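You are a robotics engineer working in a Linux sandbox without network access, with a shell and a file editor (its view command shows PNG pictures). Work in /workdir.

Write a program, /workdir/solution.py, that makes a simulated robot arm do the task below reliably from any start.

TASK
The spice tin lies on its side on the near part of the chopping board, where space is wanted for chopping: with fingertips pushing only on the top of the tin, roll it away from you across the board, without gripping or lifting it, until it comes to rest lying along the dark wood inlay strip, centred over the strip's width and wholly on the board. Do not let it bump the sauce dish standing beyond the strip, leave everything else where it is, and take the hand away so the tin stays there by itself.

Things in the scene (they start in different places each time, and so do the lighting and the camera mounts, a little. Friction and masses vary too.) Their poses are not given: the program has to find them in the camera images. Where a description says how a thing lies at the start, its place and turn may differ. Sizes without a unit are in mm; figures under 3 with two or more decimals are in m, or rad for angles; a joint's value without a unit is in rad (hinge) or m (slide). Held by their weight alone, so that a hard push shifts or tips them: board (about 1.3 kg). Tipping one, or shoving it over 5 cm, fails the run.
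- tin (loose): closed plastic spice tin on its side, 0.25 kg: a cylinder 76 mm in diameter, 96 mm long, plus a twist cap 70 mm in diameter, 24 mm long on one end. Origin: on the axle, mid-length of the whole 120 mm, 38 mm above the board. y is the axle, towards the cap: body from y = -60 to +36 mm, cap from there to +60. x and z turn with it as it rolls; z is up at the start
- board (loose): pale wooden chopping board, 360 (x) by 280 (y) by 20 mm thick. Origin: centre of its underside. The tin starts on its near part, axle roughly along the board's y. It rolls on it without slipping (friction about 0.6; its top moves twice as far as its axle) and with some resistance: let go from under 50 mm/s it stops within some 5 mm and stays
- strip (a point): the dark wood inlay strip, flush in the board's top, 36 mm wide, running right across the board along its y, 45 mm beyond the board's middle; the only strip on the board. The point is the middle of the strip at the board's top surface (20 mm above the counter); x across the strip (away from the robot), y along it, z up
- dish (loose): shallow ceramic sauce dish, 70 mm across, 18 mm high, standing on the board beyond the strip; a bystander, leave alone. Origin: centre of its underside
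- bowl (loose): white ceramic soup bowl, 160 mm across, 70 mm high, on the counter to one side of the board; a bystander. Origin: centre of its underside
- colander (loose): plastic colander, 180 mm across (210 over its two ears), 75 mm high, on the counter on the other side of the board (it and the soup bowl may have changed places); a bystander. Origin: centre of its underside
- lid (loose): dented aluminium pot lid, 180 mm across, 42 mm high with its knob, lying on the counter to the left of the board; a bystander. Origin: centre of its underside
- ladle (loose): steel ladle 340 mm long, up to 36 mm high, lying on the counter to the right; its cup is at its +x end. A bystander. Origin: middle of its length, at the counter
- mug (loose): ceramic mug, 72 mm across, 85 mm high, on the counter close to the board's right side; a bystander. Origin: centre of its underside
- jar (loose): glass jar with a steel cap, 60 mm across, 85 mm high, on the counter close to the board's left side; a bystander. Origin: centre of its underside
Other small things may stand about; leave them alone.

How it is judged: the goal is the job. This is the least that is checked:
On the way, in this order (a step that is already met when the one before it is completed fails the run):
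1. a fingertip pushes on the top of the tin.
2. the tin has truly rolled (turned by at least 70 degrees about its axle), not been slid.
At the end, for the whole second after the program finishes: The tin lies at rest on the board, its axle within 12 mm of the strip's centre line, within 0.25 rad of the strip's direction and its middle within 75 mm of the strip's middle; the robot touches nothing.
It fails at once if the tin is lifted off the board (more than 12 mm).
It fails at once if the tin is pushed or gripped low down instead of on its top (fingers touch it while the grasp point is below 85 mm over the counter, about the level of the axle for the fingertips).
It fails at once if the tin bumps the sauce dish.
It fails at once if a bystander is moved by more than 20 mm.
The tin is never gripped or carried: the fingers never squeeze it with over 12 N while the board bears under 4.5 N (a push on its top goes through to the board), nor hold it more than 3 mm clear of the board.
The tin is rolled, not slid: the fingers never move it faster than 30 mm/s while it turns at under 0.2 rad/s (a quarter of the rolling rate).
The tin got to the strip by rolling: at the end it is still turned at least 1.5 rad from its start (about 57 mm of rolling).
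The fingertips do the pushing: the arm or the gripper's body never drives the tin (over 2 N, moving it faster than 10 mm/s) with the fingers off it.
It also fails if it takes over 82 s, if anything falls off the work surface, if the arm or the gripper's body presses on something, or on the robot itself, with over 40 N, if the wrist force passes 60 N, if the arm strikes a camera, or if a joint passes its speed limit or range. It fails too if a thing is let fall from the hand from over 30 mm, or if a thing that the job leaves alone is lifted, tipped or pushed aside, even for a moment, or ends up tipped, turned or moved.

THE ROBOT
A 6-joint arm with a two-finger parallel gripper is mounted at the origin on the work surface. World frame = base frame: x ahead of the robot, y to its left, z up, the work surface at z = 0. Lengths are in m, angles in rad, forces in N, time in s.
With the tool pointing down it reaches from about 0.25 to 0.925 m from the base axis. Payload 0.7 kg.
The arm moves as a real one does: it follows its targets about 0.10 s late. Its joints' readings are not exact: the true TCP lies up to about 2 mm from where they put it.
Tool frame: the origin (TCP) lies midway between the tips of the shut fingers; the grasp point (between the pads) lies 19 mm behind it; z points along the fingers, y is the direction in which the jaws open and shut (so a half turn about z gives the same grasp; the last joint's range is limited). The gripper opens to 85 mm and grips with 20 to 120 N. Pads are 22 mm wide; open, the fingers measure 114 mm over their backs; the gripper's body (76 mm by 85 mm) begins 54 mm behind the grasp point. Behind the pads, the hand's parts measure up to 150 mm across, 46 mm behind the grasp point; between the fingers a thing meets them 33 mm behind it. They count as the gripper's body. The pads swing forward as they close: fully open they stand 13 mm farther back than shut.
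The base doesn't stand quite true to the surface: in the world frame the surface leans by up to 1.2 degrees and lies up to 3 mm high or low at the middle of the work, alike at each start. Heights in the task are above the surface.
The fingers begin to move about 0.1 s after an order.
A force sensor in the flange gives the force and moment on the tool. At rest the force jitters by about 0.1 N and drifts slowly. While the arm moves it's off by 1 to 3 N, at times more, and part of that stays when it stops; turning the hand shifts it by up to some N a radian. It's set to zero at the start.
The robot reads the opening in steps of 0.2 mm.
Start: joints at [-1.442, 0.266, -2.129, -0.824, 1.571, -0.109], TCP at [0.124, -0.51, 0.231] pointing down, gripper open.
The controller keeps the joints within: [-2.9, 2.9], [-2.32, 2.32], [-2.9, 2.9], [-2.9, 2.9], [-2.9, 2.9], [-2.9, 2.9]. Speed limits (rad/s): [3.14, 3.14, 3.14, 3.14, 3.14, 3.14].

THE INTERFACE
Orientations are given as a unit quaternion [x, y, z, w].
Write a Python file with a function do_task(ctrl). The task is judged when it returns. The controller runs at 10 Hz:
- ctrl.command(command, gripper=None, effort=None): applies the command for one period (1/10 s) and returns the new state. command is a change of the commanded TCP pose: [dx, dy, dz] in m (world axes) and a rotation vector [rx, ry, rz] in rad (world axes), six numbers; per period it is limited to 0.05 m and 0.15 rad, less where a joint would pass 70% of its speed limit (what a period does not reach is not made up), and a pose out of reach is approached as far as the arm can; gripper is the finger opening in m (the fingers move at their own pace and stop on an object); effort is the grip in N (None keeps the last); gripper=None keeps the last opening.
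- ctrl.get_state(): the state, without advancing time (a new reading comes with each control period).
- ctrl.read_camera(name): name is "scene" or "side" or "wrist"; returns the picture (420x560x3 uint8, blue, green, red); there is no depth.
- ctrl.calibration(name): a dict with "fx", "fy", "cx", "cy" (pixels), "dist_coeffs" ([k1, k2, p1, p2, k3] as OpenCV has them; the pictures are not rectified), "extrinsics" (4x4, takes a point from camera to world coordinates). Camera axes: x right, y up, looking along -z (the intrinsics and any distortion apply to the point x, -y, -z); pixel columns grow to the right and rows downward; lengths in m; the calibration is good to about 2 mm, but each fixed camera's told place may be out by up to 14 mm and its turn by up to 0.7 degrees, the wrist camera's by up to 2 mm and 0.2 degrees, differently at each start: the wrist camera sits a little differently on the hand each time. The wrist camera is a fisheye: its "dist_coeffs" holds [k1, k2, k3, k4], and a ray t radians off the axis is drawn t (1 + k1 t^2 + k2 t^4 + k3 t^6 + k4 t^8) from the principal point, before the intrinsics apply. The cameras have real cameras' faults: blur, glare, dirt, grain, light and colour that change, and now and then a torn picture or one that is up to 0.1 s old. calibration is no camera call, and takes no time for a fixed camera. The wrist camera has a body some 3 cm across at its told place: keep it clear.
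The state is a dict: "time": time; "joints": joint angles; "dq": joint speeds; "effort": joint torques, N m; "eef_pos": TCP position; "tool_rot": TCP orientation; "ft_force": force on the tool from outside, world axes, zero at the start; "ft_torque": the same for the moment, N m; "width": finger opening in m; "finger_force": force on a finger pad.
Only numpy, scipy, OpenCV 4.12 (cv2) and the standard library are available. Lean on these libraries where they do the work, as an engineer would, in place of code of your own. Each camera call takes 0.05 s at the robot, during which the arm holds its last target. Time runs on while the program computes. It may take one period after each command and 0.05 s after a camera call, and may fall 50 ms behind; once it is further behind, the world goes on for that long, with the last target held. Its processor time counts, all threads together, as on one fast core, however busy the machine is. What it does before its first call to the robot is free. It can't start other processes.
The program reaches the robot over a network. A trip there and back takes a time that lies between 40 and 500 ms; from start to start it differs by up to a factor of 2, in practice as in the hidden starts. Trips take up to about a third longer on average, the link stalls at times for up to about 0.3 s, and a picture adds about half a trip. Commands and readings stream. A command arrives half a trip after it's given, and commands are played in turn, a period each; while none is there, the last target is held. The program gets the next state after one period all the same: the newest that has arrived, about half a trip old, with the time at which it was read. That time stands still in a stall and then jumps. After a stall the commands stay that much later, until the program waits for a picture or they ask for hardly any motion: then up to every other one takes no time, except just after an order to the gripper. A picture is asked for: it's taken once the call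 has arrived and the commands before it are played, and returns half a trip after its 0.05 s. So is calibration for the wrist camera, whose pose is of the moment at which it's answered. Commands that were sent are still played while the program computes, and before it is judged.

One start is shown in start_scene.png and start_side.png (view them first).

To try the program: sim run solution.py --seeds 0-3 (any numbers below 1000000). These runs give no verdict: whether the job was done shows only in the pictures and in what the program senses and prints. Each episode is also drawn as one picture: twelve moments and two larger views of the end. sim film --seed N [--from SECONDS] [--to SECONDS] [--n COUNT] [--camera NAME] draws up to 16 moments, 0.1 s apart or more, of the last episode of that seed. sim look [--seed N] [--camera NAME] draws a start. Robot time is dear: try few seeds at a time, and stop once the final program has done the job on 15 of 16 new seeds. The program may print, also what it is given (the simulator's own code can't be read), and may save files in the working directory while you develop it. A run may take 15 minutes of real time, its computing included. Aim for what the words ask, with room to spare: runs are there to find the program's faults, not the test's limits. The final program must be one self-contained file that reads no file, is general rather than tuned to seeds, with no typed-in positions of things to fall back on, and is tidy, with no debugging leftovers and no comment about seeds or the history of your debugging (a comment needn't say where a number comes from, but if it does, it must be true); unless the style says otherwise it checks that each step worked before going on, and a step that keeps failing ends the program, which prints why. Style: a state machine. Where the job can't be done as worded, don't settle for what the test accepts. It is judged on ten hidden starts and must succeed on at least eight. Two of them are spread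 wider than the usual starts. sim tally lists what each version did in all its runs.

View /workdir/start_scene.png

View /workdir/start_side.png

```bash
cd /workdir; ls -la; sim --help; sim run --help; sim look --help; sim film --help; python3 -V; nproc
```

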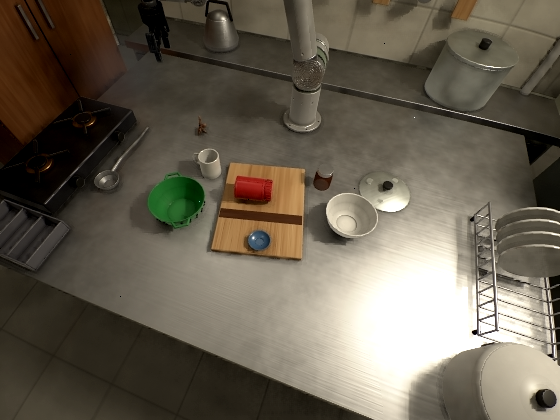

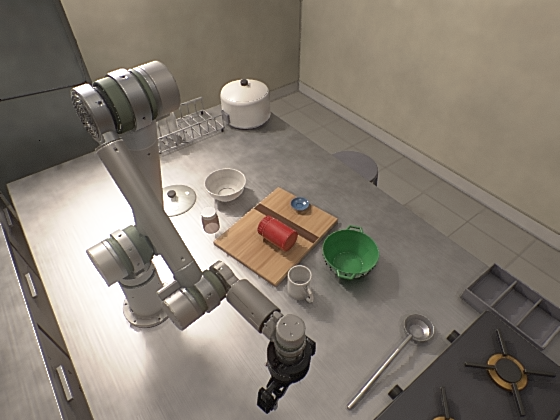

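```text
total 620
drwxr-xr-x  3 agent agent   4096 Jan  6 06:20 .
drwxr-xr-x 23 root  root    4096 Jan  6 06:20 ..
drwxr-xr-x  2 agent agent   4096 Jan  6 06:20 pics
-rw-r--r--  1 agent agent 292207 Jan  1  1970 start_scene.png
-rw-r--r--  1 agent agent 325931 Jan  1  1970 start_side.png
usage: sim [-h] {run,look,film,tally} ...

positional arguments:
  {run,look,film,tally}

options:
  -h, --help            show this help message and exit
usage: sim run [-h] [--seeds SEEDS] [--film] program

positional arguments:
  program

options:
  -h, --help     show this help message and exit
  --seeds SEEDS
  --film
usage: sim look [-h] [--seed SEED] [--camera CAMERA]

options:
  -h, --help       show this help message and exit
  --seed SEED
  --camera CAMERA
usage: sim film [-h] [--seed SEED] [--from START] [--to STOP] [--n N]
                [--camera CAMERA]

options:
  -h, --help       show this help message and exit
  --seed SEED
  --from START
  --to STOP
  --n N
  --camera CAMERA
Python 3.13.15
4
```

```bash
cd /workdir; for s in 1 2 3 4 5 6; do sim look --seed $s; done; sim look --seed 1 --camera wrist; ls pics; python3 -c "import cv2,scipy;print(cv2.__version__,scipy.__version__)"; python3 -c "import matplotlib"
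```

```text
picture: /workdir/pics/look_1.png
picture: /workdir/pics/look_2.png
picture: /workdir/pics/look_3.png
picture: /workdir/pics/look_4.png
picture: /workdir/pics/look_5.png
picture: /workdir/pics/look_6.png
picture: /workdir/pics/look_7.png
look_1.png
look_2.png
look_3.png
look_4.png
look_5.png
look_6.png
look_7.png
4.12.0 1.16.1
Traceback (most recent call last):
  File "<string>", line 1, in <module>
    import matplotlib
ModuleNotFoundError: No module named 'matplotlib'
```

```bash
cd /workdir; python3 -c "
import cv2,numpy as np
ims=[cv2.imread(f'pics/look_{i}.png') for i in range(1,8)]
print([i.shape for i in ims])
cv2.imwrite('m.png',np.vstack([np.hstack(ims[:3]),np.hstack(ims[3:6])]))"
```

View /workdir/m.png

View /workdir/pics/look_7.png

```text
[(420, 560, 3), (420, 560, 3), (420, 560, 3), (420, 560, 3), (420, 560, 3), (420, 560, 3), (420, 560, 3)]
```

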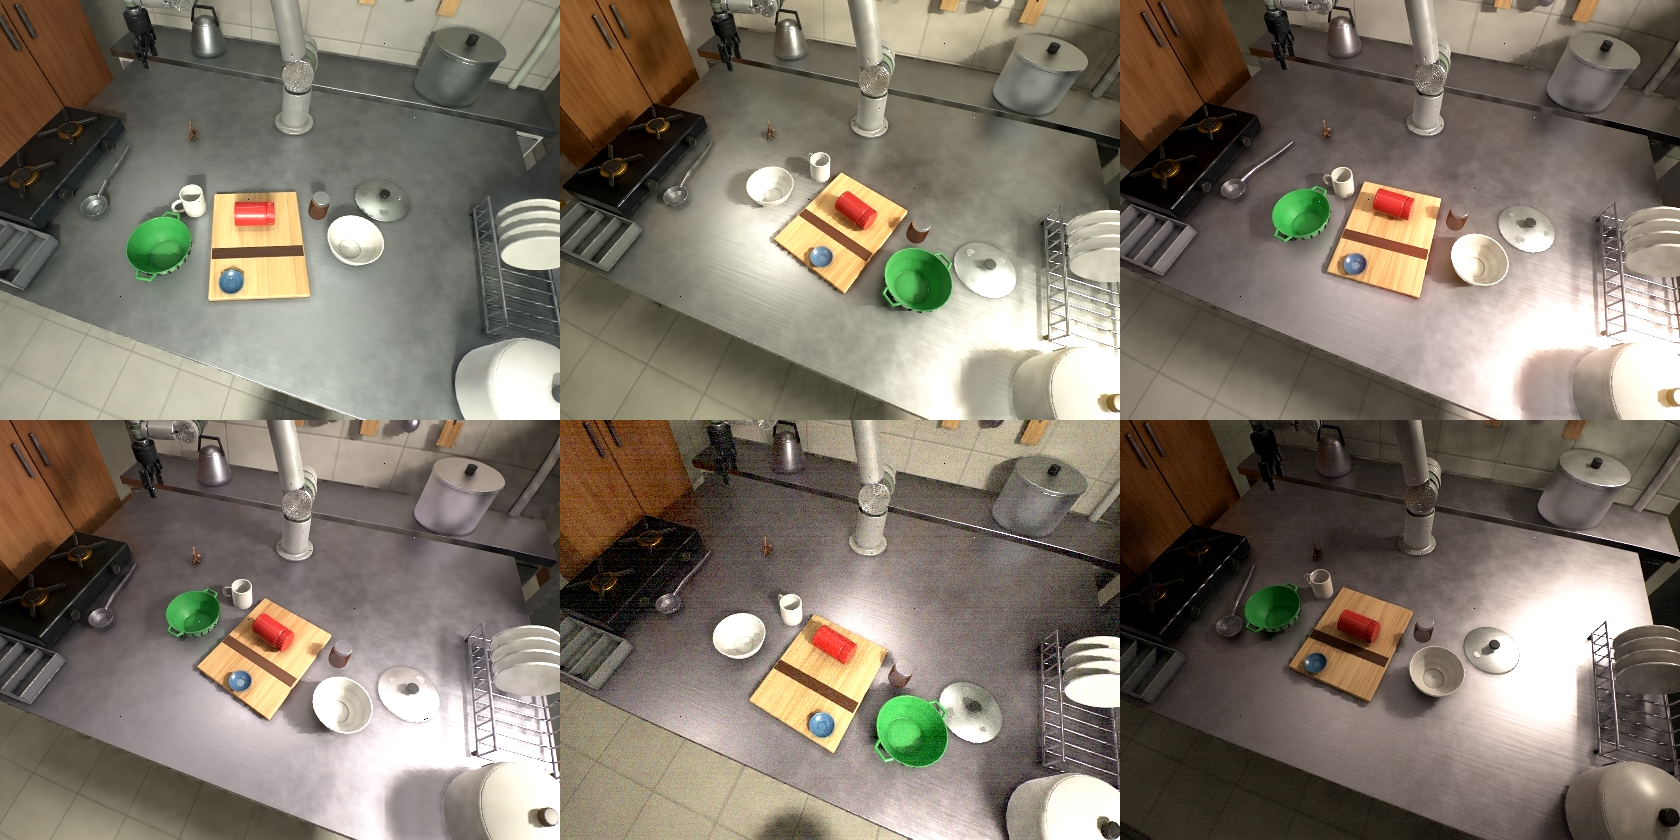

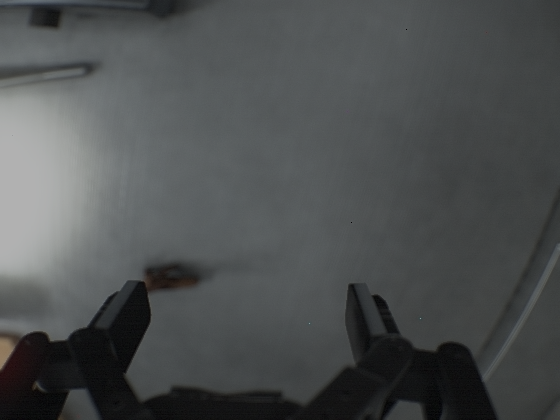

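```bash
cd /workdir; mkdir -p data; cat > probe1.py <<'E'
import numpy as np, cv2, pickle, time, os
from scipy.spatial.transform import Rotation as R
np.set_printoptions(precision=4,suppress=True,linewidth=150)
def do_task(ctrl):
    rec=[]
    s=ctrl.get_state(); print(s)
    def shot(n):
        im=ctrl.read_camera(n); c=ctrl.calibration(n); st=ctrl.get_state()
        rec.append((n,im,c,st)); return im,c
    for n in ('scene','side','wrist'):
        im,c=shot(n); print(n,c,ctrl.get_state()['time'])
    n,im,c,_=rec[0]
    f=cv2.GaussianBlur(im,(5,5),0).astype(float)
    m=((f[...,2]>2.6*f[...,1])&(f[...,2]>2.2*f[...,0])&(f[...,2]>70)).astype(np.uint8)
    m[:130]=0; m[:,:150]=0
    k,l,stt,cen=cv2.connectedComponentsWithStats(m)
    i=1+np.argmax(stt[1:,4])
    K=np.array([[c['fx'],0,c['cx']],[0,c['fy'],c['cy']],[0,0,1]])
    u=cv2.undistortPoints(cen[i].reshape(1,1,2),K,np.array(c['dist_coeffs']))[0,0]
    E=np.array(c['extrinsics']); d=E[:3,:3]@[u[0],-u[1],-1]; p=E[:3,3]+d*(0.058-E[2,3])/d[2]
    print('tin',p)
    P=np.array(s['eef_pos']); Q=R.from_quat(s['tool_rot']); print(Q.as_matrix())
    def go(p1,Q1,T):
        nonlocal P,Q
        n=int(T*10); dp=np.array(p1)-P; dr=(Q1*Q.inv()).as_rotvec(); a=0
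        for k in range(1,n+1):
            b=0.5-0.5*np.cos(np.pi*k/n); st=ctrl.command(np.r_[dp,dr]*(b-a),gripper=0.0); a=b
        P=np.array(p1);Q=Q1
        for k in range(6): st=ctrl.command(np.zeros(6))
        print(st['time'],np.array(st['eef_pos'])-P,(R.from_quat(st['tool_rot'])*Q.inv()).as_rotvec(),np.array(st['joints']),np.array(st['ft_force']))
    Ew=np.array(rec[2][2]['extrinsics'])
    print('cam in tool',Q.inv().apply(Ew[:3,3]-P),Q.as_matrix().T@Ew[:3,:3])
    off=Ew[:2,3]-P[:2]; yaw=np.arctan2(p[1],p[0])-np.arctan2(off[1],off[0])
    Q1=R.from_rotvec([0,0,yaw])*Q
    go([p[0]-0.02,p[1],0.26],Q1,3.5); shot('wrist'); shot('scene'); shot('side')
    go([p[0]-0.02,p[1],0.18],Q1,1); shot('wrist')
    go([p[0]-0.02,p[1],0.125],Q1,1); shot('wrist'); shot('side')
    go([p[0]-0.08,p[1],0.18],Q1,1); shot('wrist')
    go([p[0]+0.06,p[1],0.18],Q1,1.5); shot('wrist')
    i=len(os.listdir('data'))
    pickle.dump(rec,open(f'data/p{i}.pkl','wb'))
E
sim run probe1.py --seeds 1-2
```

```text
seed 1: ran (13.83 s)
  peaks (forces smoothed over 0.04 s; joint_speed as a share of its limit): {'wrist_N': 0.75, 'joint_speed': 0.22}
  printed:
    {'time': 0.0, 'joints': array([-1.4421,  0.2662, -2.1291, -0.8231,  1.5708, -0.1091]), 'dq': array([-0.0005,  0.0003, -0.0015, -0.0007,  0.0017,  0.0016]), 'effort': array([  0.0131, -22.0457,   9.0118,  -2.5122,   0.0093,   0.0154]), 'eef_pos': array([ 0.1236, -0.5099,  0.2308]), 'tool_rot': array([ 0.786 , -0.6182, -0.0005, -0.0005]), 'ft_force': array([0., 0., 0.]), 'ft_torque': array([0.0108, 0.0072, 0.0041]), 'finger_force': 0.0, 'width': 0.08547}
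    scene {'fx': 284.3925, 'fy': 282.8, 'cx': 259.99625, 'cy': 215.275, 'dist_coeffs': array([ 0.021, -0.033,  0.   ,  0.   ,  0.   ]), 'extrinsics': array([[-0.2973, -0.8049,  0.5136,  0.9781],
           [ 0.9547, -0.245 ,  0.1688,  0.1597],
           [-0.0101,  0.5405,  0.8413,  0.7878],
           [ 0.    ,  0.    ,  0.    ,  1.    ]])} 0.1
    side {'fx': 378.23625, 'fy': 377.85125, 'cx': 281.32, 'cy': 210.3925, 'dist_coeffs': array([-0.0533,  0.0613,  0.0001,  0.0002, -0.0203]), 'extrinsics': array([[ 0.7791,  0.4602, -0.4257, -0.0303],
           [-0.6269,  0.5671, -0.5342, -0.7114],
           [-0.0044,  0.6831,  0.7303,  1.0311],
           [ 0.    ,  0.    ,  0.    ,  1.    ]])} 0.2083
    wrist {'fx': 366.8875, 'fy': 366.625, 'cx': 279.5, 'cy': 209.5, 'dist_coeffs': array([-0.012,  0.   ,  0.   ,  0.   ]), 'extrinsics': array([[-0.9719,  0.2222,  0.0774,  0.1303],
           [-0.2353, -0.9176, -0.3205, -0.5957],
           [-0.0002, -0.3297,  0.9441,  0.3731],
           [ 0.    ,  0.    ,  0.    ,  1.    ]])} 0.3667
    tin [ 0.5082 -0.0133  0.058 ]
    [[ 0.2356 -0.9719 -0.0002]
     [-0.9719 -0.2356  0.0013]
     [-0.0013 -0.0002 -1.    ]]
    cam in tool [ 0.0848  0.0138 -0.1424] [[-0.0003  0.9445  0.3285]
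     [ 1.      0.0002  0.0001]
     [ 0.      0.3285 -0.9445]]
    4.4667 [ 0.     -0.0004  0.0006] [ 0.     -0.0015 -0.0002] [-0.1453  0.1443 -2.1764 -0.75    1.5708 -0.2798] [ 0.9923  8.2941 -0.5241]
    6.45 [ 0.0001 -0.0001  0.0004] [ 0.0001 -0.0011  0.0005] [-0.1447  0.3169 -2.2927 -1.0385  1.5708 -0.2798] [0.6279 8.2498 0.0258]
    8.2167 [ 0.0001 -0.0001  0.0005] [ 0.     -0.0013  0.0005] [-0.1447  0.465  -2.3468 -1.241   1.5708 -0.2798] [2.2342 8.0204 0.5351]
    10.0917 [ 0.0001 -0.0003  0.0006] [-0.     -0.0015  0.    ] [-0.1656  0.2263 -2.4507 -1.1064  1.5708 -0.3002] [1.6604 8.3737 0.3704]
    12.3583 [-0.     -0.0003  0.0005] [ 0.     -0.0012  0.    ] [-0.1247  0.4342 -2.0704 -0.9338  1.5708 -0.2593] [1.8163 7.552  0.1056]
seed 2: ran (13.87 s)
  peaks (forces smoothed over 0.04 s; joint_speed as a share of its limit): {'wrist_N': 0.75, 'joint_speed': 0.27}
  printed:
    {'time': 0.0, 'joints': array([-1.4421,  0.2662, -2.1291, -0.8231,  1.5708, -0.1091]), 'dq': array([-0.0007, -0.0008,  0.001 , -0.    ,  0.0009, -0.0011]), 'effort': array([  0.0096, -22.0602,   9.003 ,  -2.515 ,  -0.0074,  -0.0119]), 'eef_pos': array([ 0.1236, -0.5099,  0.2308]), 'tool_rot': array([ 0.786 , -0.6182, -0.0005, -0.0005]), 'ft_force': array([0., 0., 0.]), 'ft_torque': array([-0.0002,  0.0016,  0.0012]), 'finger_force': 0.0, 'width': 0.08547}
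    scene {'fx': 284.3925, 'fy': 282.8, 'cx': 259.99625, 'cy': 215.275, 'dist_coeffs': array([ 0.021, -0.033,  0.   ,  0.   ,  0.   ]), 'extrinsics': array([[-0.3623, -0.7861,  0.5008,  0.9874],
           [ 0.9317, -0.2916,  0.2164,  0.1954],
           [-0.024 ,  0.545 ,  0.8381,  0.8086],
           [ 0.    ,  0.    ,  0.    ,  1.    ]])} 0.1
    side {'fx': 378.23625, 'fy': 377.85125, 'cx': 281.32, 'cy': 210.3925, 'dist_coeffs': array([-0.0533,  0.0613,  0.0001,  0.0002, -0.0203]), 'extrinsics': array([[ 0.7791,  0.4458, -0.4409, -0.0312],
           [-0.6264,  0.5814, -0.5192, -0.703 ],
           [ 0.0249,  0.6806,  0.7322,  1.0546],
           [ 0.    ,  0.    ,  0.    ,  1.    ]])} 0.2167
    wrist {'fx': 366.8875, 'fy': 366.625, 'cx': 279.5, 'cy': 209.5, 'dist_coeffs': array([-0.012,  0.   ,  0.   ,  0.   ]), 'extrinsics': array([[-0.9719,  0.2222,  0.0774,  0.1303],
           [-0.2353, -0.9176, -0.3205, -0.5957],
           [-0.0002, -0.3297,  0.9441,  0.3731],
           [ 0.    ,  0.    ,  0.    ,  1.    ]])} 0.375
    tin [0.481  0.0946 0.058 ]
    [[ 0.2356 -0.9719 -0.0002]
     [-0.9719 -0.2356  0.0013]
     [-0.0013 -0.0001 -1.    ]]
    cam in tool [ 0.0848  0.0138 -0.1424] [[-0.0003  0.9445  0.3285]
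     [ 1.      0.0002  0.0001]
     [ 0.      0.3285 -0.9445]]
    4.475 [ 0.     -0.0004  0.0006] [ 0.0003 -0.0015 -0.0002] [ 0.0797  0.109  -2.2198 -0.7582  1.5708 -0.2751] [-0.3496  2.2984  0.4875]
    6.475 [ 0.     -0.0001  0.0004] [ 0.0003 -0.0011  0.0006] [ 0.0805  0.2904 -2.3404 -1.0598  1.5708 -0.2751] [-0.7015  2.4994 -0.0939]
    8.2417 [-0.     -0.0001  0.0004] [ 0.0003 -0.0012  0.0005] [ 0.0804  0.4477 -2.3973 -1.2742  1.5708 -0.2751] [-1.2007  2.6021 -0.2973]
    10.125 [ 0.0001 -0.0003  0.0006] [ 0.0003 -0.0015  0.    ] [ 0.0917  0.2007 -2.4929 -1.123   1.5708 -0.2633] [-0.9092  2.4151 -0.0659]
    12.3917 [-0.     -0.0003  0.0005] [ 0.0003 -0.0012 -0.    ] [ 0.0683  0.4059 -2.1253 -0.9603  1.5708 -0.2867] [-0.9169  2.2974  0.1858]
seed 1 drawn, picture: /workdir/pics/film_2_1.png
seed 2 drawn, picture: /workdir/pics/film_2_2.png
2 run
```

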